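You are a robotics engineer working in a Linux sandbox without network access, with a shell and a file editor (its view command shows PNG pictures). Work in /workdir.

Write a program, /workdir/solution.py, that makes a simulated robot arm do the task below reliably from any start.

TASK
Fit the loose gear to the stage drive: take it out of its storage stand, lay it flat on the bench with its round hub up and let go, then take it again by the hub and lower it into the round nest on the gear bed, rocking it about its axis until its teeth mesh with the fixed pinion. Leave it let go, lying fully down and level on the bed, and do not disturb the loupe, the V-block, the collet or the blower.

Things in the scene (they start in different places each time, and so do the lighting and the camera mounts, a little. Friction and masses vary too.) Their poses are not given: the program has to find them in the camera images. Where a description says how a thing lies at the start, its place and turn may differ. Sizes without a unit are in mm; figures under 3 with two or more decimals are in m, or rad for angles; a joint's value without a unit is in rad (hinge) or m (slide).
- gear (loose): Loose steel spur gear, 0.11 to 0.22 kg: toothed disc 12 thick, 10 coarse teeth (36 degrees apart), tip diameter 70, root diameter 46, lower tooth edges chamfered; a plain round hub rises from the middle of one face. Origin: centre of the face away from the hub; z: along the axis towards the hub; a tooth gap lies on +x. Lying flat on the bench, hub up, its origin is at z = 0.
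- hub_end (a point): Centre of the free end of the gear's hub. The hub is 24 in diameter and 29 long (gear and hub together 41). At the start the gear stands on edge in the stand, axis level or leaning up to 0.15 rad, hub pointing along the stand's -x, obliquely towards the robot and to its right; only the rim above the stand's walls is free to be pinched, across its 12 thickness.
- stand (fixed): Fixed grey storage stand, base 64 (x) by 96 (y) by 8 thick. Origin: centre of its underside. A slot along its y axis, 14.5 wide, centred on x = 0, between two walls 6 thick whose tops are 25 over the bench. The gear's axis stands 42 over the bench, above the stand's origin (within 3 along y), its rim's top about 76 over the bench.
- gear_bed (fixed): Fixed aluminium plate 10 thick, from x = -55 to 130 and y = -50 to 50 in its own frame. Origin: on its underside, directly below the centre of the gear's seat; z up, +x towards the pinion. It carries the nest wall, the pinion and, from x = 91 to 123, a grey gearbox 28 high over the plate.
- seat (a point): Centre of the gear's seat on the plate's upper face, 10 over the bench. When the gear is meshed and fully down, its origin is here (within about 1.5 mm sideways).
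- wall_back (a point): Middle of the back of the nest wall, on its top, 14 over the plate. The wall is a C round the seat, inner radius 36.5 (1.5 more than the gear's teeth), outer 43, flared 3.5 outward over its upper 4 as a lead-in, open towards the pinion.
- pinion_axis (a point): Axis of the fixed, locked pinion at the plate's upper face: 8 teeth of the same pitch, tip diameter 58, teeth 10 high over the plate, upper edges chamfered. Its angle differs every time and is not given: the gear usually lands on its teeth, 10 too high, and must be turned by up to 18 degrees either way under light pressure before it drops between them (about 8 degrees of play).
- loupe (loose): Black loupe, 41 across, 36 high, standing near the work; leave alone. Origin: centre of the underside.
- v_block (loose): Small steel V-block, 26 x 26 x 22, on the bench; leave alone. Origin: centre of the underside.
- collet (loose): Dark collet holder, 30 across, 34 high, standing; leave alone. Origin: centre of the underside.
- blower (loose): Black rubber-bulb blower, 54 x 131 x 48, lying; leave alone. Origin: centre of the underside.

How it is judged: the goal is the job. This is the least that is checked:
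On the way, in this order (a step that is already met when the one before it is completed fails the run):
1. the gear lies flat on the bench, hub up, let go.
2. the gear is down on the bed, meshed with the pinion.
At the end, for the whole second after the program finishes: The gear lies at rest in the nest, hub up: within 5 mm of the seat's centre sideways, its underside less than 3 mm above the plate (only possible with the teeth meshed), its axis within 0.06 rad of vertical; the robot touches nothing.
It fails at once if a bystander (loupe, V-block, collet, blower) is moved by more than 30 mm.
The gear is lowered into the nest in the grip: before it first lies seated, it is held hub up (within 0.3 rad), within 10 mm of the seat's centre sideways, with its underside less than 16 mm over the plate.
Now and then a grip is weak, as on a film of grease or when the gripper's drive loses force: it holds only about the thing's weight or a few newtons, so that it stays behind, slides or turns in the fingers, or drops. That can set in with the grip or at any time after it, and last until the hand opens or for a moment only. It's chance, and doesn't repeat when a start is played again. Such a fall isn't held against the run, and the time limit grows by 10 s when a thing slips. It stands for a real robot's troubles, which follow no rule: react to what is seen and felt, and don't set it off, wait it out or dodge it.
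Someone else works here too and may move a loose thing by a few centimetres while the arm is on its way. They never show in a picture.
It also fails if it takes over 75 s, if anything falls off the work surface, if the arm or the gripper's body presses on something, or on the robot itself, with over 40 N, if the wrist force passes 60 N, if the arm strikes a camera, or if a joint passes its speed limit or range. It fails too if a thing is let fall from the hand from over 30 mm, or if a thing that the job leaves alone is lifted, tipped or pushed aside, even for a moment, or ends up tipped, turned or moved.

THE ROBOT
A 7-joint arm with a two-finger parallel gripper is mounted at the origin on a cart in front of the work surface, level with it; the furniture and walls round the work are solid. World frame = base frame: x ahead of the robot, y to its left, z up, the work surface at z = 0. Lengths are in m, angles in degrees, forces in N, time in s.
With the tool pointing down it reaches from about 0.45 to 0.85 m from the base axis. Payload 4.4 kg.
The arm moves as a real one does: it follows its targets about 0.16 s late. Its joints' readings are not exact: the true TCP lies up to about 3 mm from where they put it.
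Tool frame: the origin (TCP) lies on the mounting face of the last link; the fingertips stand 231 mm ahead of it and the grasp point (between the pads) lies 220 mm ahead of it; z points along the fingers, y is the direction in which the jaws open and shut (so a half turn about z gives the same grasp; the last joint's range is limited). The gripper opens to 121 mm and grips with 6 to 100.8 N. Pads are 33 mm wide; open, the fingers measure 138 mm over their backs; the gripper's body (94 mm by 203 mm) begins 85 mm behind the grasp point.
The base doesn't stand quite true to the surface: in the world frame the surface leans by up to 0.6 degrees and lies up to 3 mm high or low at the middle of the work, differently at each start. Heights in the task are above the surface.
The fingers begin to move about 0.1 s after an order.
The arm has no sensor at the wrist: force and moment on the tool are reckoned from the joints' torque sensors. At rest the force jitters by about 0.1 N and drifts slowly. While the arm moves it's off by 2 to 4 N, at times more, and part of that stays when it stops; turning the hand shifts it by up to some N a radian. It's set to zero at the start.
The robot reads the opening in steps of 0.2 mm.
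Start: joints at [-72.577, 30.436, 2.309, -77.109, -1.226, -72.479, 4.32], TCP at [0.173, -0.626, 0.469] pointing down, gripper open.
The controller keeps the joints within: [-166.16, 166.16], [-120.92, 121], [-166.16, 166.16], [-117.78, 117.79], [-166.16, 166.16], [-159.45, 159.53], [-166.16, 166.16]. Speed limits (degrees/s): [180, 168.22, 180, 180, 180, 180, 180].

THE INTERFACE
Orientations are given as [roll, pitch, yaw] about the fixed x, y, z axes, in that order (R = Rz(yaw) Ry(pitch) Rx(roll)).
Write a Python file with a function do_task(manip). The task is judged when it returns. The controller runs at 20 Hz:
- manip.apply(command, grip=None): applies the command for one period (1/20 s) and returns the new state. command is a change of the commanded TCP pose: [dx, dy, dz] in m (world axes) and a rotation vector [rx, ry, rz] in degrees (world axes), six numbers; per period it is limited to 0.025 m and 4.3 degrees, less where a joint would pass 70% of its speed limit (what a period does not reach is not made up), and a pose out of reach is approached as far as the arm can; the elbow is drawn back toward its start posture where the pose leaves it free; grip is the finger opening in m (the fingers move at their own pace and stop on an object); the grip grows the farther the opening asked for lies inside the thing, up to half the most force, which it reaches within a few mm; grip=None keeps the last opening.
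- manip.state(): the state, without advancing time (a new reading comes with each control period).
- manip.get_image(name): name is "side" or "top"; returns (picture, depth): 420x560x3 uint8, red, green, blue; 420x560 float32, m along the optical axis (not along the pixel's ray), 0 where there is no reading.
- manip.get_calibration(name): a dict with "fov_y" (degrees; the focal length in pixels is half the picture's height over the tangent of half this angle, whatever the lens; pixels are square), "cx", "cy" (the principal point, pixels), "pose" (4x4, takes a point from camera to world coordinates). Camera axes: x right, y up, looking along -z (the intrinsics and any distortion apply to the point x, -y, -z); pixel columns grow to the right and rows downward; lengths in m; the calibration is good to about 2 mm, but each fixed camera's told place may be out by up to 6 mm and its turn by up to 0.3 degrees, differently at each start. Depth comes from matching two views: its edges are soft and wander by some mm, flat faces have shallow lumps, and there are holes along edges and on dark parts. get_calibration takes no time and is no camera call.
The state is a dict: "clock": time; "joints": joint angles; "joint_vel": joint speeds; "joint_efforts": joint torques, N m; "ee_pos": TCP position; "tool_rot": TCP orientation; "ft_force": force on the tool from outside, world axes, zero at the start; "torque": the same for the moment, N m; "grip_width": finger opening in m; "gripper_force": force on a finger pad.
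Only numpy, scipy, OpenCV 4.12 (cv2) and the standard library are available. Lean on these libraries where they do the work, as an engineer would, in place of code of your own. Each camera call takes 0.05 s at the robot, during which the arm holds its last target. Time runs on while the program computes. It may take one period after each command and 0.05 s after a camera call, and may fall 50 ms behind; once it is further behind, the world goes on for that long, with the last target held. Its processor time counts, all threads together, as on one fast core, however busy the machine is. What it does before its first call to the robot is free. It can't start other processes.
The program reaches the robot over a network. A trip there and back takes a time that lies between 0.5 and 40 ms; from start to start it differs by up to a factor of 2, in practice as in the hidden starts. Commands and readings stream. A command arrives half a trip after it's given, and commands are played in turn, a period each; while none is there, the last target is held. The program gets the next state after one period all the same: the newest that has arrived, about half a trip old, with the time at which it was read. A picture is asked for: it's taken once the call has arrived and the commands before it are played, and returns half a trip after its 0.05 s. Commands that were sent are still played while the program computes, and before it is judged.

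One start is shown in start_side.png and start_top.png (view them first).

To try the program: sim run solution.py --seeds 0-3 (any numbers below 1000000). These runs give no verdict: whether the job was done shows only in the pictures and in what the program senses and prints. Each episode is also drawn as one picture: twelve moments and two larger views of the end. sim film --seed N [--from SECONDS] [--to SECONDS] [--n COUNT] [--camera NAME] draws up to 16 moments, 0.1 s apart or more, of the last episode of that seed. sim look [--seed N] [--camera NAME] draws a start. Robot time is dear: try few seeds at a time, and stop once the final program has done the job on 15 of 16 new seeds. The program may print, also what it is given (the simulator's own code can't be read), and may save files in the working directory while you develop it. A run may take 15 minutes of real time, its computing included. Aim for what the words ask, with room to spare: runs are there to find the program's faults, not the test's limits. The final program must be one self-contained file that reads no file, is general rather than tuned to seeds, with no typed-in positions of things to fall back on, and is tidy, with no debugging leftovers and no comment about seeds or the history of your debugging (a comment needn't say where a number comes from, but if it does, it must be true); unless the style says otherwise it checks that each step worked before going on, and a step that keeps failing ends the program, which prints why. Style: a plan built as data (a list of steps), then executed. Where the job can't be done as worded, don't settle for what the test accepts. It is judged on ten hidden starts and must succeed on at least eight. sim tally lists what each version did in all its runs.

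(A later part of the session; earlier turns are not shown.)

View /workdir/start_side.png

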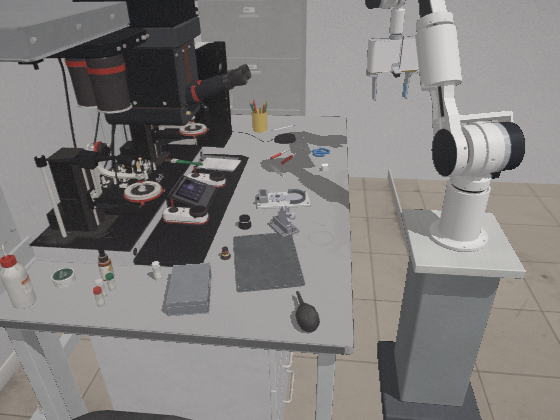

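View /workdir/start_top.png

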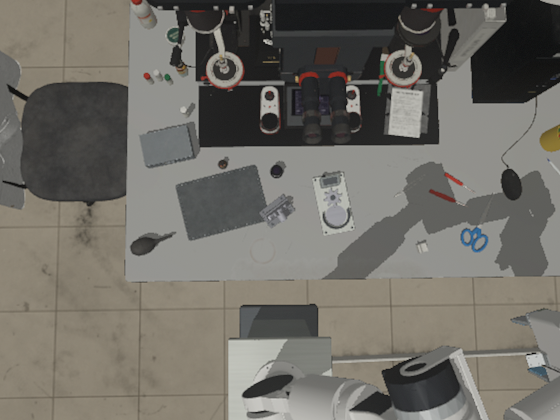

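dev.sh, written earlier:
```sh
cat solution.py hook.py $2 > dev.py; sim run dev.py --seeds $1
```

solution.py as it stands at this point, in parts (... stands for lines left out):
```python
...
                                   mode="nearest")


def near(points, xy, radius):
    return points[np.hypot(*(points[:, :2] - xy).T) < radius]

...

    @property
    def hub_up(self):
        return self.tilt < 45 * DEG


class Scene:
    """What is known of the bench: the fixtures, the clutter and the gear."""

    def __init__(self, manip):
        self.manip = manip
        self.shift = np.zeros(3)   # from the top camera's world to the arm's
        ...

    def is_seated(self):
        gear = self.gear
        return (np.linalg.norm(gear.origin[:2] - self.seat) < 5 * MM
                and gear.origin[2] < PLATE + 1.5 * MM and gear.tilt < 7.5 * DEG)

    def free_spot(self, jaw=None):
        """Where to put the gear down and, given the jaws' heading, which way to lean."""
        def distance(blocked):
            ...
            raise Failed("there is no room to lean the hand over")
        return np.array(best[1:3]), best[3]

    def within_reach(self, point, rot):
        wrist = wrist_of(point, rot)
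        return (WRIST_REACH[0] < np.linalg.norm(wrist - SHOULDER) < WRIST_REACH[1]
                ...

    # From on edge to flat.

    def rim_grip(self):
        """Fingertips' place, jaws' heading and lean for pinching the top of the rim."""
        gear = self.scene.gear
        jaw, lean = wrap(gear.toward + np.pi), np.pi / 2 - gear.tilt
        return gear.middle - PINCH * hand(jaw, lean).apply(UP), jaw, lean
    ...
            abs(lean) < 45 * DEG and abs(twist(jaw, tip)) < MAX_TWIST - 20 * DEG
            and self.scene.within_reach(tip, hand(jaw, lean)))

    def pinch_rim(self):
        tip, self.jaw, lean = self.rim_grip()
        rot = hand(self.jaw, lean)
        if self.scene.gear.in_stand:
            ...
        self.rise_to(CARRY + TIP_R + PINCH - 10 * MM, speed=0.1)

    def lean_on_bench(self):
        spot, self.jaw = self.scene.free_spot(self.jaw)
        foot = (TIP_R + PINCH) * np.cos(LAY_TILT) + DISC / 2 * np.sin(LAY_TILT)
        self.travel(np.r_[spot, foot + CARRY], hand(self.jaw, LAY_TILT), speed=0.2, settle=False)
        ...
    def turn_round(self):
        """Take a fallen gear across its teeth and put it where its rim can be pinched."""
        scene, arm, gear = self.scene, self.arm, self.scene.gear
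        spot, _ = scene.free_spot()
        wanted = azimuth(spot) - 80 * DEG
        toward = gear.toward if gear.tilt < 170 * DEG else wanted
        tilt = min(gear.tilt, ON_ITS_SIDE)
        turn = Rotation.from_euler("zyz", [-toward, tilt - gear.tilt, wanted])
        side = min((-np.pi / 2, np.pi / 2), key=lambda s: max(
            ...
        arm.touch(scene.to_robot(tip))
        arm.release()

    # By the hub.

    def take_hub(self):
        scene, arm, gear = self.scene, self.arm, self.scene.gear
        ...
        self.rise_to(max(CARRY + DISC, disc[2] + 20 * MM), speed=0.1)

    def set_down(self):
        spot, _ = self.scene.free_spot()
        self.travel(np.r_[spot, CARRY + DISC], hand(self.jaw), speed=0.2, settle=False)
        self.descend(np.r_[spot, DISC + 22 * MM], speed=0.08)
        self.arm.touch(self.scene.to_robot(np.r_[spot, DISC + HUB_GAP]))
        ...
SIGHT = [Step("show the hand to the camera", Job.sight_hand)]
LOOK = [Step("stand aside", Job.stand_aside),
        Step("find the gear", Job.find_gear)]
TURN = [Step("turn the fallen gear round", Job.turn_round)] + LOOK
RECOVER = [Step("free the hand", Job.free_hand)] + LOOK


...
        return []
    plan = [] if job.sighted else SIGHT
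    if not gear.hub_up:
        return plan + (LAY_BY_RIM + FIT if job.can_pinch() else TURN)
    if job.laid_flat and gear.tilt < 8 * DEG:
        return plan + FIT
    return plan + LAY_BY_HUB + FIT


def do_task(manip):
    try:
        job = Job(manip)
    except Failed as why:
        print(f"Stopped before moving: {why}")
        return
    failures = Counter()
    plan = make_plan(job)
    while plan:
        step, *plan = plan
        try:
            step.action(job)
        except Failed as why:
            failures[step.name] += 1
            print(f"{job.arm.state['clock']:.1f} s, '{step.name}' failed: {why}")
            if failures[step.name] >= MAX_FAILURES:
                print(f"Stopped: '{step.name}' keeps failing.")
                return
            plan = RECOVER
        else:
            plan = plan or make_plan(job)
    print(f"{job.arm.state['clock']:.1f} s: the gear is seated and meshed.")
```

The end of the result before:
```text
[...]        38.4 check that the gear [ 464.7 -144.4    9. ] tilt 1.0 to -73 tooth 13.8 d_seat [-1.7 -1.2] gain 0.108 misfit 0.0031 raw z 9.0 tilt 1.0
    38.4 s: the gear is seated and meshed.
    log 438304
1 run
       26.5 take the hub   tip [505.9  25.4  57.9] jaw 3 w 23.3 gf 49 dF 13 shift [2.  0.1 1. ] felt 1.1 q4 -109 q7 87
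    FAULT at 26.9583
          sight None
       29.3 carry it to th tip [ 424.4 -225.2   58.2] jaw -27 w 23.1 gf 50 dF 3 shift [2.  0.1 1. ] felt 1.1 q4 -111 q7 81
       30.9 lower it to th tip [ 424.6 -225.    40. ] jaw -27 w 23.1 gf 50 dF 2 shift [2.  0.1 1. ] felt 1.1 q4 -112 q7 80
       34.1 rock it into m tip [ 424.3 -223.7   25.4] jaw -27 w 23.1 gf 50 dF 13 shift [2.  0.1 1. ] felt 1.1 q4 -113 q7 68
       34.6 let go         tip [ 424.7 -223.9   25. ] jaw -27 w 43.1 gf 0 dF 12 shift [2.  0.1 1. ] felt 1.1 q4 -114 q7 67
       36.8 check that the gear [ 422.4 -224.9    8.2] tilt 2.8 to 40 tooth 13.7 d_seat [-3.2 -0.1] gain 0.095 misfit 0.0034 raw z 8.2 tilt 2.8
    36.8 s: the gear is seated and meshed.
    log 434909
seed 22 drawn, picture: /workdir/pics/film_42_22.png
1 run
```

```bash
cd /workdir; sed -i 's/self.seat) < 5 \* MM/self.seat) < 6.5 * MM/' solution.py
cat > f4.py <<'E'
def _topple(job):
    spot,_=job.scene.free_spot()
    job.travel(np.r_[spot,.09],job.arm.rot);job.descend(np.r_[spot,.06],speed=.08);job.arm.touch(job.scene.to_robot(np.r_[spot,.05]))
    job.arm.holding=None;job.arm.wait(.1,grip=.03);job.arm.nudge(.04*UP,grip=.06);LAY_BY_RIM[2]=_keep;raise Failed('induced')
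_keep=LAY_BY_RIM[2];LAY_BY_RIM[2]=_w(Step('topple',_topple))
_first=[DOWN]
E
cat > f5.py <<'E'
_g0=Arm.grasp
def _gg(s,w,*a,**k):
    if w==2*HUB_R:s.nudge(.012*UP)
    _g0(s,w,*a,**k)
Arm.grasp=_gg
E
F="grep -v -e drawn -e hub.miss -e show.the -e lift.the"
(echo DOWN=0; cat f4.py) > f3.py; sh dev.sh 23 f3.py | $F
(cat solution.py | sed 's/tilt = min(gear.tilt, ON_ITS_SIDE)/tilt = np.pi if _first and _first.pop() else min(gear.tilt, ON_ITS_SIDE)/'; cat hook.py; echo DOWN=1; cat f4.py) > dev.py; sim run dev.py --seeds 24 | $F;  sh dev.sh 25 f5.py | tail -12
```

```text
seed 23: stopped at 85.00 s: out of time (85.0 s, 1.2 s of it while the program computed)
  peaks (forces smoothed over 0.04 s; joint_speed as a share of its limit): {'wrist_N': 8.93, 'joint_speed': 0.35}
  printed:
        7.8 pinch the rim  tip [536.8 209.   58. ] jaw 24 w 11.7 gf 50 dF 5 shift [-2.2  1.2  5.4] felt 0.0 q4 -101 q7 92
       13.5 topple         tip [495.8  79.1  89.7] jaw 24 w 60.0 gf 0 dF 12 shift [-2.2  1.2  5.4] felt 0.0 q4 -110 q7 76
    13.5 s, 'topple' failed: induced
       14.0 free the hand  tip [495.9  78.9  89.7] jaw 24 w 79.9 gf 0 dF 0 shift [-2.2  1.2  5.4] felt 0.0 q4 -110 q7 76
       16.0 find the gear  gear [481.  73.  32.] tilt 128.0 to 195 tooth 0.0 d_seat [ 51.6 307.1] gain 0.287 misfit 0.0080 raw z 0.0 tilt 0.0
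       29.4 turn the falle tip [496.5  70.1  18.2] jaw -31 w 88.2 gf 0 dF 18 shift [-1.7  1.4  5.4] felt 0.0 q4 -114 q7 -96
       33.9 find the gear  gear [493.  79.  32.] tilt 128.0 to 285 tooth 0.0 d_seat [ 63.6 313.1] gain 0.326 misfit 0.0048 raw z 0.0 tilt 0.0
       45.1 turn the falle tip [496.1  79.   19.1] jaw -32 w 88.2 gf 0 dF 11 shift [-1.6  1.1  5.4] felt 0.0 q4 -111 q7 73
       47.4 find the gear  gear [487.  79.  32.] tilt 128.0 to 300 tooth 0.0 d_seat [ 57.6 313.1] gain 0.352 misfit 0.0044 raw z 0.0 tilt 0.0
       58.6 turn the falle tip [496.1  78.9  19.1] jaw -31 w 86.5 gf 0 dF 9 shift [-1.6  1.7  5.4] felt 0.0 q4 -112 q7 78
       60.9 find the gear  gear [487.  79.  32.] tilt 128.0 to 300 tooth 0.0 d_seat [ 57.6 313.1] gain 0.339 misfit 0.0055 raw z 0.0 tilt 0.0
    67.2 s: weak grip (14 N), gripping anew
       73.5 turn the falle tip [496.   79.   19.1] jaw -31 w 88.9 gf 0 dF 9 shift [-1.6  1.7  5.4] felt 0.0 q4 -112 q7 78
       75.8 find the gear  gear [478.  79.  32.] tilt 128.0 to 300 tooth 0.0 d_seat [ 48.6 313.1] gain 0.328 misfit 0.0054 raw z 0.0 tilt 0.0
       85.0 turn the falle tip [496.   79.   30.6] jaw -31 w 68.2 gf 50 dF 8 shift [-1.8  1.6  5.4] felt 0.0 q4 -112 q7 78
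1 run
seed 24: stopped at 75.00 s: out of time (75.0 s, 1.06 s of it while the program computed)
  peaks (forces smoothed over 0.04 s; joint_speed as a share of its limit): {'wrist_N': 7.26, 'joint_speed': 0.58}
  printed:
        7.6 pinch the rim  tip [542.2  92.4  58.7] jaw 43 w 11.7 gf 50 dF 8 shift [ 4.2 -9.   4.8] felt 0.0 q4 -105 q7 61
       12.9 topple         tip [505.2 222.8  93.1] jaw 43 w 60.0 gf 0 dF 12 shift [ 4.2 -9.   4.8] felt 0.0 q4 -102 q7 73
    12.9 s, 'topple' failed: induced
       13.3 free the hand  tip [505.2 222.5  92.8] jaw 43 w 79.9 gf 0 dF 0 shift [ 4.2 -9.   4.8] felt 0.0 q4 -102 q7 73
       15.4 find the gear  gear [493. 214.  32.] tilt 128.0 to 225 tooth 0.0 d_seat [ 48.2 465.8] gain 0.346 misfit 0.0049 raw z 0.0 tilt 0.0
       28.9 turn the falle tip [491.3 229.7  28.2] jaw -17 w 88.9 gf 0 dF 8 shift [ 5.1 -9.7  4.8] felt 0.0 q4 -89 q7 -135
       34.1 find the gear  gear [496. 223.  38.] tilt 180.0 to 0 tooth 0.0 d_seat [ 51.2 474.8] gain 0.394 misfit 0.0075 raw z 0.0 tilt 0.0
          touch -3.6 early
       46.5 turn the falle tip [500.4 216.2  21.7] jaw -16 w 88.9 gf 0 dF 6 shift [ 4.9 -9.4  4.8] felt 0.0 q4 -105 q7 138
       49.3 find the gear  gear [493. 232.  32.] tilt 128.0 to 300 tooth 0.0 d_seat [ 48.2 483.8] gain 0.345 misfit 0.0048 raw z 0.0 tilt 0.0
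       60.9 turn the falle tip [496.1 231.6  18.6] jaw -18 w 88.7 gf 0 dF 7 shift [ 4.9 -9.6  4.8] felt 0.0 q4 -106 q7 80
       63.2 find the gear  gear [493. 235.  32.] tilt 128.0 to 300 tooth 0.0 d_seat [ 48.2 486.8] gain 0.368 misfit 0.0044 raw z 0.0 tilt 0.0
       74.7 turn the falle tip [496.1 231.6  18.7] jaw -16 w 88.4 gf 0 dF 8 shift [ 5.  -9.2  4.8] felt 0.0 q4 -106 q7 80
1 run
          hub miss 5.3
       28.2 take the hub   tip [503.3   2.6  58.9] jaw 0 w 22.9 gf 50 dF 8 shift [ 3.7 -0.2  4.7] felt -0.2 q4 -109 q7 88
          sight None
       31.1 carry it to th tip [ 531.3 -270.7   58.5] jaw -34 w 22.9 gf 50 dF 5 shift [ 3.7 -0.2  4.7] felt -0.2 q4 -94 q7 94
       32.5 lower it to th tip [ 531.4 -271.    42.5] jaw -34 w 22.9 gf 51 dF 10 shift [ 3.7 -0.2  4.7] felt -0.2 q4 -96 q7 96
       39.3 rock it into m tip [ 530.5 -273.    34.8] jaw -34 w 22.9 gf 50 dF 12 shift [ 3.7 -0.2  4.7] felt -0.2 q4 -98 q7 72
       39.7 let go         tip [ 528.2 -272.1   34.1] jaw -34 w 42.9 gf 0 dF 8 shift [ 3.7 -0.2  4.7] felt -0.2 q4 -99 q7 71
       42.0 check that the gear [ 530.1 -270.     8.8] tilt 2.9 to 127 tooth 7.3 d_seat [-2.6  0.5] gain 0.108 misfit 0.0035 raw z 8.8 tilt 2.9
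    42.0 s: the gear is seated and meshed.
    log 419263
seed 25 drawn, picture: /workdir/pics/film_45_25.png
1 run
```

```bash
cd /workdir; python3 - <<'E'
import re
s=open('solution.py').read()
def rep(a,b):
    global s
    assert s.count(a)==1,a
    s=s.replace(a,b)
def between(a,b,new):
    global s
    i=s.index(a);j=s.index(b,i);s=s[:i]+new+s[j:]
s=re.sub(r" *self\.dbg\d?=.*\n","",s)
rep('''        return self.tilt < 45 * DEG
''','''        return self.tilt < 45 * DEG

    def rim_grip(self):
        """Fingertips' place, jaws' heading and lean for pinching the top of the rim."""
        jaw, lean = wrap(self.toward + np.pi), np.pi / 2 - self.tilt
        return self.middle - PINCH * hand(jaw, lean).apply(UP), jaw, lean
''')
between("    def rim_grip(self):\n        \"\"\"Fingertips' place, jaws' heading and lean for pinching the top of the rim.\"\"\"\n        gear = self.scene","    def pinch_rim","")
rep("tip, self.jaw, lean = self.rim_grip()","tip, self.jaw, lean = self.scene.gear.rim_grip()")
rep("job.can_pinch()","job.scene.can_pinch(gear)")
between("    def free_spot(","    def within_reach",'''    def _distance_to(self, blocked):
        return ndimage.distance_transform_edt(~blocked) * CELL

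    def _things(self):
        return cv2.blur(self.clutter, (3, 3)) > 7 * MM

    def free_spots(self):
        """Places for the gear, best first: their x-y, spare room and cost of getting there."""
        things = self._things()
        spots = self.cells[::3, ::3].reshape(-1, 2)
        spots = spots[abs(np.hypot(*spots.T) - 0.55) < 0.05]
        room = np.min(
            [lookup(self._distance_to(things), spots) - TIP_R,
             lookup(self._distance_to(things & ~self.fixtures), spots) - TIP_R - 40 * MM,
             lookup(self._distance_to(~self.seen), spots) - 70 * MM,
             self.headroom(np.c_[spots, np.full(len(spots), 0.43)]) - WRIST_ROOM], axis=0)
        spots, room = spots[room > 10 * MM], np.minimum(room[room > 10 * MM], 50 * MM)
        if not len(spots):
            raise Failed("there is no free place on the bench")
        detour = 0.08 * np.linalg.norm(spots - self.gear.origin[:2], axis=1)
        order = np.argsort(detour - room)
        return spots[order], room[order], detour[order]

    def place_to_lean(self, jaw):
        """Where to lay the pinched gear down, and which way to lean the hand for it."""
        spots, room, detour = self.free_spots()
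        things = self._things()
        to_any = self._distance_to(things)
        to_tall = np.minimum(self._distance_to(self.clutter > 30 * MM),
                             self._distance_to(things & ~self.fixtures) - 30 * MM)
        best = (-np.inf,)
        for lean in np.arange(-90, 111, 10) * DEG:
            back = heading(lean)
            wrist = wrist_of(np.c_[spots, np.full(len(spots), 45 * MM)], hand(lean, LAY_TILT))
            reach = np.linalg.norm(wrist - SHOULDER, axis=1)
            fingers = [lookup(to_any, spots + s * MM * back[:2]) - 25 * MM for s in (40, 65)]
            body = [lookup(to_tall, spots + s * MM * back[:2]) - 40 * MM for s in (110, 140, 170)]
            margin = np.min([room, *fingers, *body, reach - WRIST_REACH[0], WRIST_REACH[1] - reach,
                             self.headroom(wrist + 60 * MM * UP + 40 * MM * back) - WRIST_ROOM],
                            axis=0)
            score = margin - detour - 12 * MM * abs(wrap(lean - jaw))
            score[(margin < 5 * MM) | (abs(twist(lean, spots.T)) > MAX_TWIST)] = -np.inf
            best = max(best, (score.max(), *spots[score.argmax()], lean))
        if best[0] == -np.inf:
            raise Failed("there is no room to lean the hand over")
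        return np.array(best[1:3]), best[3]

    def place_to_pinch(self):
        """A place and a heading of the hub at which a gear on its side can be pinched."""
        for spot in self.free_spots()[0][::4]:
            origin = np.r_[spot, resting_origin(ON_ITS_SIDE)]
            for toward in azimuth(spot) + np.array([-80, -60, -40, -20, 0]) * DEG:
                if all(self.can_pinch(Gear(origin, ON_ITS_SIDE, toward + error))
                       for error in (-18 * DEG, 0.0, 18 * DEG)):
                    return spot, toward
        raise Failed("there is no place where the fallen gear could be pinched")

    def can_pinch(self, gear):
        tip, jaw, lean = gear.rim_grip()
        return gear.in_stand or (
            abs(lean) < 45 * DEG and abs(twist(jaw, tip)) < MAX_TWIST - 20 * DEG
            and self.within_reach(tip, hand(jaw, lean)))

''')
rep('''    def _distance_to(self, blocked):
        return ndimage.distance_transform_edt(~blocked) * CELL

''','')
s=s.replace("self._distance_to(","distance_to(")
rep("def near(points",'''def distance_to(cells):
    return ndimage.distance_transform_edt(~cells) * CELL


def near(points''')
rep("                             distance_to(things & ~self.fixtures) - 30","                             distance_to(things & ~self.fixtures) - 30")
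rep("self.scene.free_spot(self.jaw)","self.scene.place_to_lean(self.jaw)")
rep('''        spot, _ = scene.free_spot()
        wanted = azimuth(spot) - 80 * DEG
''','''        spot, wanted = scene.place_to_pinch()
''')
rep("        spot, _ = self.scene.free_spot()\n","        spot = self.scene.free_spots()[0][0]\n")
between("def do_task","ZZZ" if 0 else '    print(f"{job.arm.state[\'clock\']:.1f} s: the gear is seated','''def do_task(manip):
    try:
        job = Job(manip)
    except Failed as why:
        print(f"Stopped before moving: {why}")
        return
    failures = Counter()
    plan = make_plan(job)
    while plan:
        step, *plan = plan
        try:
            step.action(job)
        except Failed as why:
            failures[step.name] += 1
            print(f"{job.arm.state['clock']:.1f} s: '{step.name}' failed: {why}")
            if failures[step.name] >= MAX_FAILURES:
                print(f"Stopped: '{step.name}' keeps failing.")
                return
            plan = RECOVER
        else:
            plan = plan or make_plan(job)
''')
rep('''TURN = [Step("turn the fallen gear round", Job.turn_round)] + LOOK
''','''TURN = [Step("turn the fallen gear round", Job.turn_round),
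        Step("stand aside", Job.stand_aside),
        Step("check that its rim can be reached", Job.check_turned)]
''')
rep('''    # By the hub.
''','''    def check_turned(self):
        self.find_gear()
        if not (self.scene.gear.hub_up or self.scene.can_pinch(self.scene.gear)):
            raise Failed("the rim is still out of reach")

    # By the hub.
''')
open('solution.py','w').write(s)
E
sed -i 's/spot,_=job.scene.free_spot()/spot=job.scene.free_spots()[0][0]/' f4.py
F="grep -v -e drawn -e hub.miss -e show.the -e lift.the"
(echo DOWN=0; cat f4.py) > f3.py; sh dev.sh 23-24 f3.py | $F; cat solution.py
```

```text
seed 23: ran (74.88 s, 1.0 s of it while the program computed)
  peaks (forces smoothed over 0.04 s; joint_speed as a share of its limit): {'wrist_N': 14.98, 'joint_speed': 0.47}
  printed:
        7.8 pinch the rim  tip [536.7 209.   58. ] jaw 24 w 11.7 gf 50 dF 5 shift [-2.   1.3  5.6] felt 0.0 q4 -101 q7 92
       13.5 topple         tip [495.8  79.1  89.7] jaw 24 w 60.0 gf 0 dF 13 shift [-2.   1.3  5.6] felt 0.0 q4 -110 q7 76
    13.5 s: 'topple' failed: induced
       13.9 free the hand  tip [495.9  78.9  89.7] jaw 24 w 79.9 gf 0 dF 0 shift [-2.   1.3  5.6] felt 0.0 q4 -110 q7 76
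       16.0 find the gear  gear [481.  73.  32.] tilt 128.0 to 195 tooth 0.0 d_seat [ 51.6 307.1] gain 0.000 misfit 0.0000 raw z 0.0 tilt 0.0
       29.7 turn the falle tip [496.4  97.1  18.7] jaw -31 w 88.2 gf 0 dF 17 shift [-1.6  1.1  5.6] felt 0.0 q4 -113 q7 4
       32.8 check that its gear [490.   97.   32.5] tilt 128.0 to 15 tooth 0.0 d_seat [ 60.6 331.1] gain 0.000 misfit 0.0000 raw z 0.0 tilt 0.0
       41.5 pinch the rim  tip [503.5 100.4  42.5] jaw -165 w 11.8 gf 50 dF 17 shift [-1.6  1.1  5.6] felt 0.0 q4 -75 q7 -85
          touch -4.7 early
       49.0 lean it on the tip [505.1  24.5  35.5] jaw 90 w 11.8 gf 50 dF 12 shift [-1.6  1.1  5.6] felt 0.0 q4 -102 q7 48
       51.7 lower it flat  tip [505.7  61.5  68.8] jaw 90 w 96.1 gf 0 dF 9 shift [-1.6  1.1  5.6] felt 0.0 q4 -100 q7 50
       55.1 check that the gear [499.3  26.2   0. ] tilt 0.0 to 0 tooth -3.6 d_seat [ 69.8 260.3] gain 0.000 misfit 0.0000 raw z 0.0 tilt 0.0
       61.9 take the hub   tip [499.7  26.3  57.9] jaw 3 w 23.5 gf 49 dF 14 shift [-1.6  1.7  5.6] felt 1.0 q4 -110 q7 86
       64.8 carry it to th tip [ 428.3 -234.    58.1] jaw -36 w 23.5 gf 49 dF 8 shift [-1.   2.5  5.6] felt 1.0 q4 -109 q7 87
       66.3 lower it to th tip [ 428.4 -233.8   40.7] jaw -36 w 23.5 gf 49 dF 2 shift [-1.   2.5  5.6] felt 1.0 q4 -110 q7 86
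       70.3 rock it into m tip [ 429.1 -232.    22.3] jaw -36 w 23.3 gf 49 dF 15 shift [-1.   2.5  5.6] felt 1.0 q4 -112 q7 72
       70.8 let go         tip [ 428.8 -231.8   21.8] jaw -36 w 43.2 gf 0 dF 12 shift [-1.   2.5  5.6] felt 1.0 q4 -112 q7 72
       73.0 check that the gear [ 428.1 -234.1    7.4] tilt 2.2 to -94 tooth 11.5 d_seat [-1.4  0. ] gain 0.000 misfit 0.0000 raw z 0.0 tilt 0.0
    73.0 s: the gear is seated and meshed.
    log 405288
seed 24: stopped at 75.00 s: out of time (75.0 s, 0.82 s of it while the program computed)
  peaks (forces smoothed over 0.04 s; joint_speed as a share of its limit): {'wrist_N': 12.28, 'joint_speed': 0.47}
  printed:
        7.6 pinch the rim  tip [542.2  92.4  58.7] jaw 43 w 11.7 gf 50 dF 8 shift [ 4.  -8.8  5.1] felt 0.0 q4 -105 q7 61
       12.9 topple         tip [505.2 222.8  93.1] jaw 43 w 60.0 gf 0 dF 12 shift [ 4.  -8.8  5.1] felt 0.0 q4 -102 q7 73
    12.9 s: 'topple' failed: induced
       13.3 free the hand  tip [505.2 222.5  92.8] jaw 43 w 79.9 gf 0 dF 0 shift [ 4.  -8.8  5.1] felt 0.0 q4 -102 q7 73
       15.4 find the gear  gear [490. 214.  32.] tilt 128.0 to 225 tooth 0.0 d_seat [ 45.2 465.8] gain 0.000 misfit 0.0000 raw z 0.0 tilt 0.0
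       29.5 turn the falle tip [487.  223.2  18.9] jaw -17 w 88.9 gf 0 dF 8 shift [ 5.5 -9.7  5.1] felt 0.0 q4 -109 q7 -135
       34.6 check that its gear [481. 226.  32.] tilt 128.0 to 345 tooth 0.0 d_seat [ 36.2 477.8] gain 0.000 misfit 0.0000 raw z 0.0 tilt 0.0
       42.6 pinch the rim  tip [495.2 222.5  41.5] jaw 165 w 11.7 gf 50 dF 6 shift [ 5.5 -9.7  5.1] felt 0.0 q4 -75 q7 -59
          touch -6.3 early
       50.9 lean it on the tip [460.2 195.5  33.9] jaw 40 w 11.7 gf 50 dF 10 shift [ 5.5 -9.7  5.1] felt 0.0 q4 -71 q7 83
       53.6 lower it flat  tip [488.1 219.1  66.2] jaw 40 w 96.1 gf 0 dF 7 shift [ 5.5 -9.7  5.1] felt 0.0 q4 -63 q7 85
       56.4 check that the gear [455.3 198.7   0. ] tilt 0.0 to 0 tooth -10.9 d_seat [ 10.5 450.6] gain 0.000 misfit 0.0000 raw z 0.0 tilt 0.0
       63.5 take the hub   tip [455.9 198.7  58.6] jaw 24 w 23.5 gf 49 dF 11 shift [ 5.1 -9.2  5.1] felt 0.1 q4 -111 q7 89
          sight None
       67.3 carry it to th tip [ 443.5 -251.9   58.5] jaw -39 w 23.5 gf 49 dF 4 shift [ 5.1 -9.2  5.1] felt 0.1 q4 -106 q7 91
       68.8 lower it to th tip [ 443.6 -251.9   41.4] jaw -39 w 23.5 gf 49 dF 1 shift [ 5.1 -9.2  5.1] felt 0.1 q4 -107 q7 92
       73.5 rock it into m tip [ 444.4 -250.    24. ] jaw -39 w 23.5 gf 49 dF 16 shift [ 5.1 -9.2  5.1] felt 0.1 q4 -109 q7 79
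       74.0 let go         tip [ 443.9 -249.9   23.5] jaw -39 w 43.4 gf 0 dF 8 shift [ 5.1 -9.2  5.1] felt 0.1 q4 -109 q7 80
2 run
"""Fit the loose gear to the stage drive.

The gear is pinched by its rim, lifted out of the stand, leant over on the bench and
lowered flat on the under finger. It is then taken by the hub and rocked into mesh.

The work is a list of steps (see make_plan). Every step checks its own result; when one
fails, the hand is cleared away, the gear is found again and a new list is made.

Lengths are in m and angles in rad. Things are kept in the top camera's idea of the
world, with heights over the bench; Scene.to_robot turns that into the arm's frame.
"""
from collections import Counter, namedtuple
from dataclasses import dataclass
from itertools import cycle

import cv2
import numpy as np
from scipy import ndimage
from scipy.optimize import least_squares
from scipy.spatial import cKDTree
from scipy.spatial.transform import Rotation, Slerp

MM = 1e-3
DEG = np.pi / 180
UP = np.array([0.0, 0.0, 1.0])

# The robot.
PERIOD = 0.05
TIP = 231 * MM                     # fingertips ahead of the TCP
WRIST = 145 * MM                   # wrist joint behind the TCP
SHOULDER = np.array([0.0, 0.0, 0.287])
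WRIST_REACH = (0.51, 0.85)         # shoulder to wrist
WRIST_ROOM = 0.125                 # from the wrist joint to the far end of its housing
WRIST_RADIUS = 0.075               # of that housing, with a margin
MAX_TWIST = 145 * DEG              # of the last joint
TRAVEL_RADIUS = 0.52               # inside the arm's reach, short of the bench's back
BACK_HALF = np.array([31.0, 101.5]) * MM    # the gripper's flat back
BACK_Z = -2 * MM                   # where that lies along the tool's axis
BACK_RIM = 4.5 * MM                # the white rim round it

# The things.
TEETH, PINION_TEETH = 10, 8
TIP_R, ROOT_R, DISC = 35 * MM, 23 * MM, 12 * MM
HUB_R, GEAR_LENGTH = 12 * MM, 41 * MM
ON_ITS_SIDE = 128 * DEG            # tilt of the gear when it rests on its teeth and hub
STAND_AXIS = 42 * MM
PLATE, WALL_TOP, PINION_X = 10 * MM, 24 * MM, 55 * MM

# The method.
PINCH = 16 * MM                    # fingertips from the gear's axis in the rim pinch
LAY_TILT = 45 * DEG                # more would bring the gripper's body down to the bench
CARRY = 50 * MM                    # gear's lowest point in transit
HUB_GAP = 1 * MM                   # fingertips over the disc in the hub grip
ROCK = 3 * DEG                     # least swing when rocking
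OUT_OF_MESH = 16 * DEG             # on the way down, so that a dropped gear does not fall home
PRESSURE = 10.0                    # N on the gear while it is rocked
FIRM = 35.0                        # N on a pad; less is a weak grip
MAX_FAILURES = 4                   # of any one step

# The height map covers the part of the bench that the arm works over.
CELL = 3 * MM
MAP_MIN = np.array([0.28, -0.56])
MAP_SHAPE = (160, 372)


class Failed(Exception):
    """A step did not have the effect it should have."""


# ----------------------------------------------------------------------------- geometry

def heading(angle):
    return np.array([np.cos(angle), np.sin(angle), 0.0])


def azimuth(v):
    return np.arctan2(v[1], v[0])


def wrap(angle, period=2 * np.pi):
    return (angle + period / 2) % period - period / 2


def to_local(xy, origin, yaw):
    c, s = np.cos(yaw), np.sin(yaw)
    return (xy - origin) @ np.array([[c, -s], [s, c]])


def hand(jaw, lean=0.0):
    """Tool pointing down with its jaws along heading `jaw`, its back leant that way."""
    down = Rotation.from_euler("xz", [np.pi, -np.pi / 2])
    return Rotation.from_euler("yz", [lean, jaw]) * down


def jaw_of(rot):
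    return azimuth(-rot.apply([0, 1, 0]))


def twist(jaw, point):
    """How far the last joint is from its middle, with the jaws along `jaw` over a point."""
    return wrap(jaw - azimuth(point) - np.pi / 2)


def wrist_of(tip, rot):
    return tip - (TIP + WRIST) * rot.apply(UP)


def swing_between(start, goal):
    """(tip, rot) waypoints that end at `goal`, going round the base if it is far."""
    (tip0, rot0), (tip1, rot1) = start, goal
    swing = azimuth(tip1) - azimuth(tip0)
    twists = [twist(jaw_of(rot), tip) for tip, rot in (start, goal)]
    rots = [rot0, rot1]
    if abs(twists[1] - twists[0]) > 130 * DEG:    # keep the last joint off its stops
        rots.insert(1, hand(azimuth(tip0) + swing / 2 + np.mean(twists) + np.pi / 2))
    turn = Slerp(np.linspace(0, 1, len(rots)), Rotation.concatenate(rots))
    legs = max(int(abs(swing) / (20 * DEG)) + 1, len(rots) - 1)
    return [(TRAVEL_RADIUS * heading(azimuth(tip0) + s * swing)
             + ((1 - s) * tip0[2] + s * tip1[2]) * UP, turn(s))
            for s in np.arange(1, legs) / legs] + [goal]


def wrist_path(poses):
    tips, rots = zip(*poses)
    knots = np.arange(len(poses))
    along = np.linspace(0, knots[-1], 8 * len(poses))
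    tips = np.array([np.interp(along, knots, c) for c in np.transpose(tips)]).T
    return wrist_of(tips, Slerp(knots, Rotation.concatenate(rots))(along))


# ------------------------------------------------------------------------ height models

class Relief:
    """A thing's height over its own x-y plane, softened as the depth camera softens it."""

    HALF = 140
    X, Y = np.mgrid[-HALF:HALF + 1, -HALF:HALF + 1] * MM

    def __init__(self, *parts):
        sharp = np.max(parts, axis=0).astype(np.float32)
        self.height = cv2.GaussianBlur(sharp, (0, 0), 2.5)
        self.cover = cv2.GaussianBlur((sharp > 0).astype(np.float32), (0, 0), 2.5)

    @classmethod
    def box(cls, x0, x1, half_y, top):
        """Sizes in mm."""
        inside = (abs(cls.X / MM - (x0 + x1) / 2) < (x1 - x0) / 2 + 0.01)
        return (inside & (abs(cls.Y / MM) < half_y + 0.01)) * top * MM

    @classmethod
    def gear(cls, tilt, origin):
        """The gear with its axis tipped from +z towards +x, its teeth taken as a ring."""
        turn = np.linspace(0, 2 * np.pi, 360, endpoint=False)
        rim = 0.5 * (TIP_R + ROOT_R) + 2 * MM
        outline = [(r, z) for r in np.arange(0, rim, 0.6 * MM) for z in (0, DISC)]
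        outline += [(rim, z) for z in np.arange(0, DISC, 0.6 * MM)]
        outline += [(HUB_R, z) for z in np.arange(DISC, GEAR_LENGTH, 0.6 * MM)]
        outline += [(r, GEAR_LENGTH) for r in np.arange(0, HUB_R, 0.6 * MM)]
        r, z = np.array(outline).T[:, :, None]
        skin = np.stack([r * np.cos(turn), r * np.sin(turn), z + 0 * turn], -1)
        skin = Rotation.from_euler("y", tilt).apply(skin.reshape(-1, 3)) + origin
        top = np.zeros_like(cls.X)
        np.maximum.at(top, tuple(np.rint(skin[:, :2] / MM + cls.HALF).astype(int).T),
                      skin[:, 2])
        return top

    def sample(self, local, layer="height"):
        index = np.moveaxis(local / MM + self.HALF, -1, 0)
        return ndimage.map_coordinates(getattr(self, layer), index, order=1)

    def stamp(self, yaw, radius, layer="height"):
        n = int(radius / CELL)
        cells = np.stack(np.mgrid[-n:n + 1, -n:n + 1], -1) * CELL
        return self.sample(to_local(cells, 0.0, yaw), layer)


def resting_origin(tilt):
    """Height of the origin of a gear, tipped by `tilt`, that touches the plane z = 0."""
    c, s = np.cos(tilt), np.sin(tilt)
    return max(TIP_R * s, TIP_R * s - DISC * c, HUB_R * s - GEAR_LENGTH * c)


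def bed_relief():
    r = np.hypot(Relief.X, Relief.Y)
    wall = (r > 37.5 * MM) & (r < 43.5 * MM) & (Relief.X < 12 * MM)
    pinion = np.hypot(Relief.X - PINION_X, Relief.Y) < 23 * MM
    return Relief(Relief.box(-55, 130, 50, 10), Relief.box(91, 123, 30, 38),
                  wall * WALL_TOP, pinion * (PLATE + 10 * MM))


def stand_relief(lean=None):
    """The stand, with the gear in it leaning towards its hub unless lean is None."""
    parts = [Relief.box(-32, 32, 48, 8), Relief.box(-13, 13, 48, 25)]
    if lean is not None:
        origin = [DISC / 2 - 25 * MM * lean, 0, STAND_AXIS + DISC / 2 * lean]
        parts.append(Relief.gear(-np.pi / 2 - lean, origin))
    return Relief(*parts)


BED = bed_relief()
EMPTY_STAND = stand_relief()
FULL_STANDS = [stand_relief(lean) for lean in (0.0, 0.075, 0.15)]
GEARS = {tilt: Relief(Relief.gear(tilt, [0, 0, resting_origin(tilt)]))
         for tilt in np.array([0, 12, 25, 40, 55, 70, 90, 108, 128, 150, 180]) * DEG}
GEAR_STAMP = 48 * MM
GEAR_STAMPS = [(tilt, yaw, relief.stamp(yaw, GEAR_STAMP),
                (relief.stamp(yaw, GEAR_STAMP, "cover") > 0.5).astype(np.float32))
               for tilt, relief in GEARS.items()
               for yaw in (np.arange(0, 360, 15) * DEG if np.sin(tilt) > 0.1 else [0.0])]


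# --------------------------------------------------------------------------- perception

class Shot:
    """The mean of a few pictures from one camera, and its points in the world."""

    def __init__(self, manip, name, frames):
        cal = manip.get_calibration(name)
        pictures, depths = zip(*(manip.get_image(name) for _ in range(frames)))
        self.grey = np.mean([cv2.cvtColor(p, cv2.COLOR_RGB2GRAY) for p in pictures],
                            axis=0, dtype=np.float32)
        count = np.count_nonzero(depths, axis=0)
        depth = np.sum(depths, axis=0) / np.maximum(count, 1)
        self.valid = count > 0
        self.pose = np.asarray(cal["pose"])
        self.centre = np.array([cal["cx"], cal["cy"]])
        self.focal = depth.shape[0] / 2 / np.tan(cal["fov_y"] * DEG / 2)
        v, u = np.indices(depth.shape)
        rays = np.dstack([(u - cal["cx"]) / self.focal, (cal["cy"] - v) / self.focal,
                          -np.ones(depth.shape)])
        self.cloud = (rays * depth[..., None]) @ self.pose[:3, :3].T + self.pose[:3, 3]
        self.points = self.cloud[self.valid]

    def sample(self, image, points):
        """The values of a picture-sized array where the world points are seen."""
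        q = (points - self.pose[:3, 3]) @ self.pose[:3, :3]
        u = self.centre[0] - self.focal * q[..., 0] / q[..., 2]
        v = self.centre[1] + self.focal * q[..., 1] / q[..., 2]
        return ndimage.map_coordinates(image, [v, u], order=1, mode="nearest")


def cell_of(xy):
    return (xy - MAP_MIN) / CELL


def on_map(points):
    cells = cell_of(points[:, :2])
    return points[np.all((cells > 0) & (cells < np.subtract(MAP_SHAPE, 1)), axis=1)]


def lookup(grid, xy):
    return ndimage.map_coordinates(grid, np.moveaxis(cell_of(xy), -1, 0), order=1,
                                   mode="nearest")


def distance_to(cells):
    return ndimage.distance_transform_edt(~cells) * CELL
< truncated lines 303-829 >
    # Getting about.

    def travel(self, point, rot, **options):
        """Go to a point by the first route that keeps the wrist clear of the furniture."""
        scene = self.scene
        start, goal = (self.arm.tip, self.arm.rot), (scene.to_robot(point), rot)
        room = [scene.headroom(wrist_of(*pose)) for pose in (start, goal)]
        needed = max(WRIST_RADIUS, min(WRIST_ROOM, min(room) - 10 * MM))
        height = max(start[0][2], goal[0][2])
        leave, arrive = ((TRAVEL_RADIUS * heading(azimuth(tip)) + height * UP, hand(jaw_of(r)))
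                         for tip, r in (start, goal))
        for stops in ([], [leave], [arrive], [leave, arrive]):
            poses = [start, *stops, goal]
            route = [pose for leg in zip(poses, poses[1:]) for pose in swing_between(*leg)]
            if scene.headroom(wrist_path([start, *route])).min() > needed:
                return self.arm.move(*route, **options)
        raise Failed("the wrist would come too close to the furniture")

    def sight(self):
        return self.scene.sight_hand(self.arm.state["ee_pos"], self.arm.measured()[1])

    def sight_hand(self):
        """Show the hand to the top camera, below it, from a new angle at each try."""
        self.jaw = azimuth(self.scene.camera) + next(self.viewpoints)
        self.travel(TRAVEL_RADIUS * heading(self.jaw) + 120 * MM * UP, hand(self.jaw),
                    speed=0.35, grip=50 * MM)
        shift = self.sight()
        if shift is None:
            raise Failed("the top camera does not make out the gripper")
        self.scene.shift, self.sighted = shift, True

    def hover(self, point, rot, **options):
        """Go to a point and, if the camera sees the hand there, update the local error."""
        self.travel(point, rot, **options)
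        if rot.apply(UP)[2] < -0.999:
            shift = self.sight()
            if shift is not None and np.linalg.norm((shift - self.scene.shift)[:2]) < 5 * MM:
                self.scene.shift[:2] = shift[:2]

    def descend(self, point, *stops, **options):
        """Go in along the tool's axis to a point, by way of stops short of it."""
        goal, rot = self.scene.to_robot(point), self.arm.rot
        self.arm.move(*[(goal - d * rot.apply(UP), rot) for d in (*stops, 0)], **options)

    def rise_to(self, height, **options):
        lift = height - self.scene.to_bench(self.arm.tip)[2]
        if lift > 0:
            self.arm.nudge(lift * UP, settle=False, **options)

    def stand_aside(self):
        """Lift the empty hand and swing it out of the cameras' way."""
        self.rise_to(100 * MM)
        here = azimuth(self.arm.tip)
        self.jaw = max(here - 40 * DEG, -78 * DEG) if here > -55 * DEG else here + 85 * DEG
        self.travel(TRAVEL_RADIUS * heading(self.jaw) + 130 * MM * UP, hand(self.jaw), speed=0.35)

    def find_gear(self):
        self.scene.find_gear()
        self.laid_flat |= self.scene.gear.flat_on_bench

    # From on edge to flat.

    def pinch_rim(self):
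        tip, self.jaw, lean = self.scene.gear.rim_grip()
        rot = hand(self.jaw, lean)
        if self.scene.gear.in_stand:
            self.hover(tip + 45 * MM * UP, rot, grip=50 * MM)
            self.descend(tip, 30 * MM, speed=0.05)
        else:
            self.travel(tip - 60 * MM * rot.apply(UP), rot, grip=44 * MM, settle=False)
            self.descend(tip - 25 * MM * rot.apply(UP), speed=0.1)
            self.descend(tip, speed=0.018, limit=10)
        self.arm.grasp(DISC)

    def lift_out(self):
        self.arm.nudge(20 * MM * UP, speed=0.05, settle=False)
        self.rise_to(CARRY + TIP_R + PINCH - 10 * MM, speed=0.1)

    def lean_on_bench(self):
        spot, self.jaw = self.scene.place_to_lean(self.jaw)
        foot = (TIP_R + PINCH) * np.cos(LAY_TILT) + DISC / 2 * np.sin(LAY_TILT)
        self.travel(np.r_[spot, foot + CARRY], hand(self.jaw, LAY_TILT), speed=0.2, settle=False)
        goal = self.scene.to_robot(np.r_[spot, foot])
        self.arm.move((goal + 14 * MM * UP, self.arm.rot), speed=0.08)
        self.arm.touch(goal)

    def lower_flat(self):
        """Let the gear down on the under finger, the upper one clear of the hub."""
        arm, back = self.arm, heading(self.jaw)
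        normal = np.sin(LAY_TILT) * UP - np.cos(LAY_TILT) * back
        arm.holding = None
        for opening in np.linspace(DISC, 44 * MM, 11)[1:]:
            arm.tick(arm.tip + MM * normal, grip=opening)
        for opening in np.linspace(44 * MM, 96 * MM, 15)[1:]:
            arm.tick(grip=opening)
        arm.wait(0.2)
        arm.nudge(22 * MM * back, speed=0.05, settle=False)
        arm.nudge(25 * MM * back + 30 * MM * UP, speed=0.15, settle=False)

    def check_flat(self):
        self.find_gear()
        if not self.scene.gear.flat_on_bench:
            raise Failed("the gear does not lie flat on the bench")

    def turn_round(self):
        """Take a fallen gear across its teeth and put it where its rim can be pinched."""
        scene, arm, gear = self.scene, self.arm, self.scene.gear
        spot, wanted = scene.place_to_pinch()
        toward = gear.toward if gear.tilt < 170 * DEG else wanted
        tilt = min(gear.tilt, ON_ITS_SIDE)
        turn = Rotation.from_euler("zyz", [-toward, tilt - gear.tilt, wanted])
        side = min((-np.pi / 2, np.pi / 2), key=lambda s: max(
            abs(twist(toward + s, gear.origin)), abs(twist(wanted + s, spot))))
        depth = 10 * MM
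        tip = gear.middle - depth * UP
        self.hover(tip + 65 * MM * UP, hand(toward + side), grip=90 * MM)
        self.descend(tip + 18 * MM * UP, speed=0.08)
        self.descend(tip, speed=0.018, limit=10)
        arm.grasp(2 * TIP_R - 2 * MM, tolerance=5 * MM)
        self.rise_to(CARRY + TIP_R - depth, speed=0.1)
        rot = turn * arm.rot
        tip = (np.r_[spot, resting_origin(tilt) + DISC / 2 * np.cos(tilt)]
               + depth * rot.apply(UP))
        self.travel(tip + CARRY * UP, rot, speed=0.2, settle=False)
        arm.move((scene.to_robot(tip) + 12 * MM * UP, rot), speed=0.08)
        arm.touch(scene.to_robot(tip))
        arm.release()

    def check_turned(self):
        self.find_gear()
        if not (self.scene.gear.hub_up or self.scene.can_pinch(self.scene.gear)):
            raise Failed("the rim is still out of reach")

    # By the hub.

    def take_hub(self):
        scene, arm, gear = self.scene, self.arm, self.scene.gear
        self.jaw = azimuth(gear.origin)
        if gear.tilt > 7 * DEG:    # closing along the slope pulls the hub into line
            self.jaw += wrap(gear.toward - self.jaw - 35 * DEG, np.pi) + 35 * DEG
        self.tooth = gear.tooth - self.jaw
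        lean = gear.tilt if gear.tilt > 15 * DEG else 0.0
        way = np.sign(np.cos(gear.toward - self.jaw))
        while lean > 0 and not scene.within_reach(gear.middle, hand(self.jaw, way * lean)):
            lean = max(0.0, lean - 5 * DEG)
        rot = hand(self.jaw, way * lean)
        out = -rot.apply(UP)
        disc = (gear.origin + 25 * MM * gear.axis
                + (DISC - 25 * MM + 28 * MM * np.tan(gear.tilt - lean)) * out)
        self.hover(disc + 47 * MM * out, rot, grip=50 * MM)
        if gear.flat_on_bench and scene.hub_miss() > 11 * MM:
            raise Failed("the gear is no longer where it was seen")
        self.descend(disc + (6 if gear.flat_on_bench else 12) * MM * out, 30 * MM, speed=0.06)
        early = arm.touch(scene.to_robot(disc), out)
        if abs(early) > 7 * MM and gear.flat_on_bench:
            raise Failed("the fingers have not come down on the disc")
        arm.tick(arm.tip + (HUB_GAP + 0.4 * MM) * out)
        arm.wait(0.15)
        arm.grasp(2 * HUB_R)
        if gear.flat_on_bench:
            scene.felt += early
        self.rise_to(max(CARRY + DISC, disc[2] + 20 * MM), speed=0.1)

    def set_down(self):
        spot = self.scene.free_spots()[0][0]
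        self.travel(np.r_[spot, CARRY + DISC], hand(self.jaw), speed=0.2, settle=False)
        self.descend(np.r_[spot, DISC + 22 * MM], speed=0.08)
        self.arm.touch(self.scene.to_robot(np.r_[spot, DISC + HUB_GAP]))
        self.arm.release()

    def carry_to_nest(self):
        """Bring the gear over the seat, OUT_OF_MESH short of the turn at which it should fit."""
        scene = self.scene
        off_line = wrap(scene.pinion_tooth - scene.bed[2] - np.pi, 2 * np.pi / PINION_TEETH)
        tooth = scene.bed[2] - off_line * PINION_TEETH / TEETH + np.pi / TEETH - OUT_OF_MESH
        radial = azimuth(scene.seat)
        self.jaw = radial + wrap(tooth - self.tooth - radial, 2 * np.pi / TEETH)
        # The wall guides a gear that comes down short of the seat; nothing guides one beyond it.
        aim = np.r_[scene.seat, CARRY + DISC] - 1 * MM * heading(scene.bed[2])
        self.hover(aim, hand(self.jaw), speed=0.2)
        self.descend(aim - 4 * MM * UP, speed=0.05)

    def lower_to_mouth(self):
        """Go down until the gear is just over the nest's wall, or touches something."""
        arm = self.arm
        mouth = self.scene.to_robot(np.r_[self.scene.seat, WALL_TOP + DISC + HUB_GAP])[2]
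        self.unloaded = arm.wrench
        while arm.tip[2] > mouth + 1.5 * MM and (arm.wrench - self.unloaded)[2] < 3:
            self.unloaded += 0.15 * (arm.wrench - self.unloaded)
            arm.tick(arm.tip - 13 * MM * PERIOD * UP)
        if arm.tip[2] > mouth + 1.5 * MM:
            arm.tick(np.r_[arm.tip[:2], arm.measured()[0][2] - 1 * MM])

    def rock_into_mesh(self):
        """Lower under light pressure, rocking ever wider for as long as the gear is held up."""
        arm = self.arm
        seated = self.scene.to_robot(np.r_[self.scene.seat, PLATE + DISC + HUB_GAP])[2]
        start, rot = arm.tip, arm.rot
        centre, angle, way, swing = OUT_OF_MESH, 0.0, 1, ROCK
        heights = []
        level = np.inf             # where the gear was last held up
        flanks = set()             # ways in which a tooth has stopped the rocking there
        for _ in range(round(16 / PERIOD)):
            load = arm.wrench - self.unloaded
            heights.append(arm.measured()[0][2])
            height = heights[-1]
            held_up = len(heights) > 10 and heights[-9] - height < 0.2 * MM and load[2] > 4
            self.lowered |= height < seated + 13 * MM
            if held_up and (height < seated + 4.5 * MM or len(flanks) == 2):
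                return
            if height < seated - 7 * MM:
                raise Failed("nothing is felt where the seat should be")
            if held_up and swing > ROCK and arm.state["gripper_force"] < 0.5 * FIRM:
                raise Failed("the grip is too weak to turn the gear")

            if height < level - 1.5 * MM and swing > ROCK:    # it has found a gap
                centre, swing, flanks = angle - 2 * way * DEG, ROCK, set()
            if way * load[5] < -0.6:
                flanks = flanks | {way} if held_up else flanks
                centre = min(centre, angle - ROCK) if way > 0 else max(centre, angle + ROCK)
                way = -way
            elif way * (angle - centre) > swing:
                way = -way
                if held_up:
                    level, swing = height, swing + 9 * DEG
                if swing > 35 * DEG:
                    break
            over_gap = swing > ROCK and load[2] < 3
            angle += way * (6 if over_gap else 20) * DEG * PERIOD

            short = np.clip(1 - load[2] / PRESSURE, -1.5, 1)
            tip = arm.tip + give_way(load[:3] * [1, 1, 0], ignore=2.5, gain=0.04)
            if swing > ROCK and held_up:    # edge towards the wall, which centres the gear
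                tip -= 1.2 * MM * PERIOD * heading(self.scene.bed[2])
            tip[:2] = np.clip(tip[:2], start[:2] - 5 * MM, start[:2] + 5 * MM)
            tip[2] -= 5 * MM * PERIOD * short * abs(short)
            arm.tick(tip, Rotation.from_rotvec(angle * UP) * rot)
        raise Failed("the teeth do not mesh")

    def let_go(self):
        self.arm.release()

    def check_seated(self):
        self.find_gear()
        if not self.scene.is_seated():
            raise Failed("the gear does not lie fully down in the nest")

    def free_hand(self):
        """Put down whatever is still held, and open."""
        arm = self.arm
        if arm.holding:
            arm.nudge(2 * MM * UP)
            arm.touch(self.scene.to_robot(np.r_[self.scene.to_bench(arm.tip)[:2], DISC]))
        arm.release()


# --------------------------------------------------------------------------------- plan

Step = namedtuple("Step", "name action")

LOOK_FLAT = [Step("stand aside", Job.stand_aside),
             Step("check that the gear lies flat", Job.check_flat)]
LAY_BY_RIM = [Step("pinch the rim", Job.pinch_rim),
              Step("lift the gear out", Job.lift_out),
              Step("lean it on the bench", Job.lean_on_bench),
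              Step("lower it flat and let go", Job.lower_flat)] + LOOK_FLAT
LAY_BY_HUB = [Step("take the hub", Job.take_hub),
              Step("set it down on the bench", Job.set_down)] + LOOK_FLAT
FIT = [Step("take the hub", Job.take_hub),
       Step("carry it to the nest", Job.carry_to_nest),
       Step("lower it to the nest's mouth", Job.lower_to_mouth),
       Step("rock it into mesh", Job.rock_into_mesh),
       Step("let go", Job.let_go),
       Step("stand aside", Job.stand_aside),
       Step("check that the gear is seated", Job.check_seated)]
SIGHT = [Step("show the hand to the camera", Job.sight_hand)]
LOOK = [Step("stand aside", Job.stand_aside),
        Step("find the gear", Job.find_gear)]
TURN = [Step("turn the fallen gear round", Job.turn_round),
        Step("stand aside", Job.stand_aside),
        Step("check that its rim can be reached", Job.check_turned)]
RECOVER = [Step("free the hand", Job.free_hand)] + LOOK


def make_plan(job):
    """The steps that are left, given how the gear lies."""
    gear = job.scene.gear
    if job.lowered and job.scene.is_seated():
        return []
    plan = [] if job.sighted else SIGHT
    if not gear.hub_up:
        return plan + (LAY_BY_RIM + FIT if job.scene.can_pinch(gear) else TURN)
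    if job.laid_flat and gear.tilt < 8 * DEG:
        return plan + FIT
    return plan + LAY_BY_HUB + FIT


def do_task(manip):
    try:
        job = Job(manip)
    except Failed as why:
        print(f"Stopped before moving: {why}")
        return
    failures = Counter()
    plan = make_plan(job)
    while plan:
        step, *plan = plan
        try:
            step.action(job)
        except Failed as why:
            failures[step.name] += 1
            print(f"{job.arm.state['clock']:.1f} s: '{step.name}' failed: {why}")
            if failures[step.name] >= MAX_FAILURES:
                print(f"Stopped: '{step.name}' keeps failing.")
                return
            plan = RECOVER
        else:
            plan = plan or make_plan(job)
    print(f"{job.arm.state['clock']:.1f} s: the gear is seated and meshed.")
```

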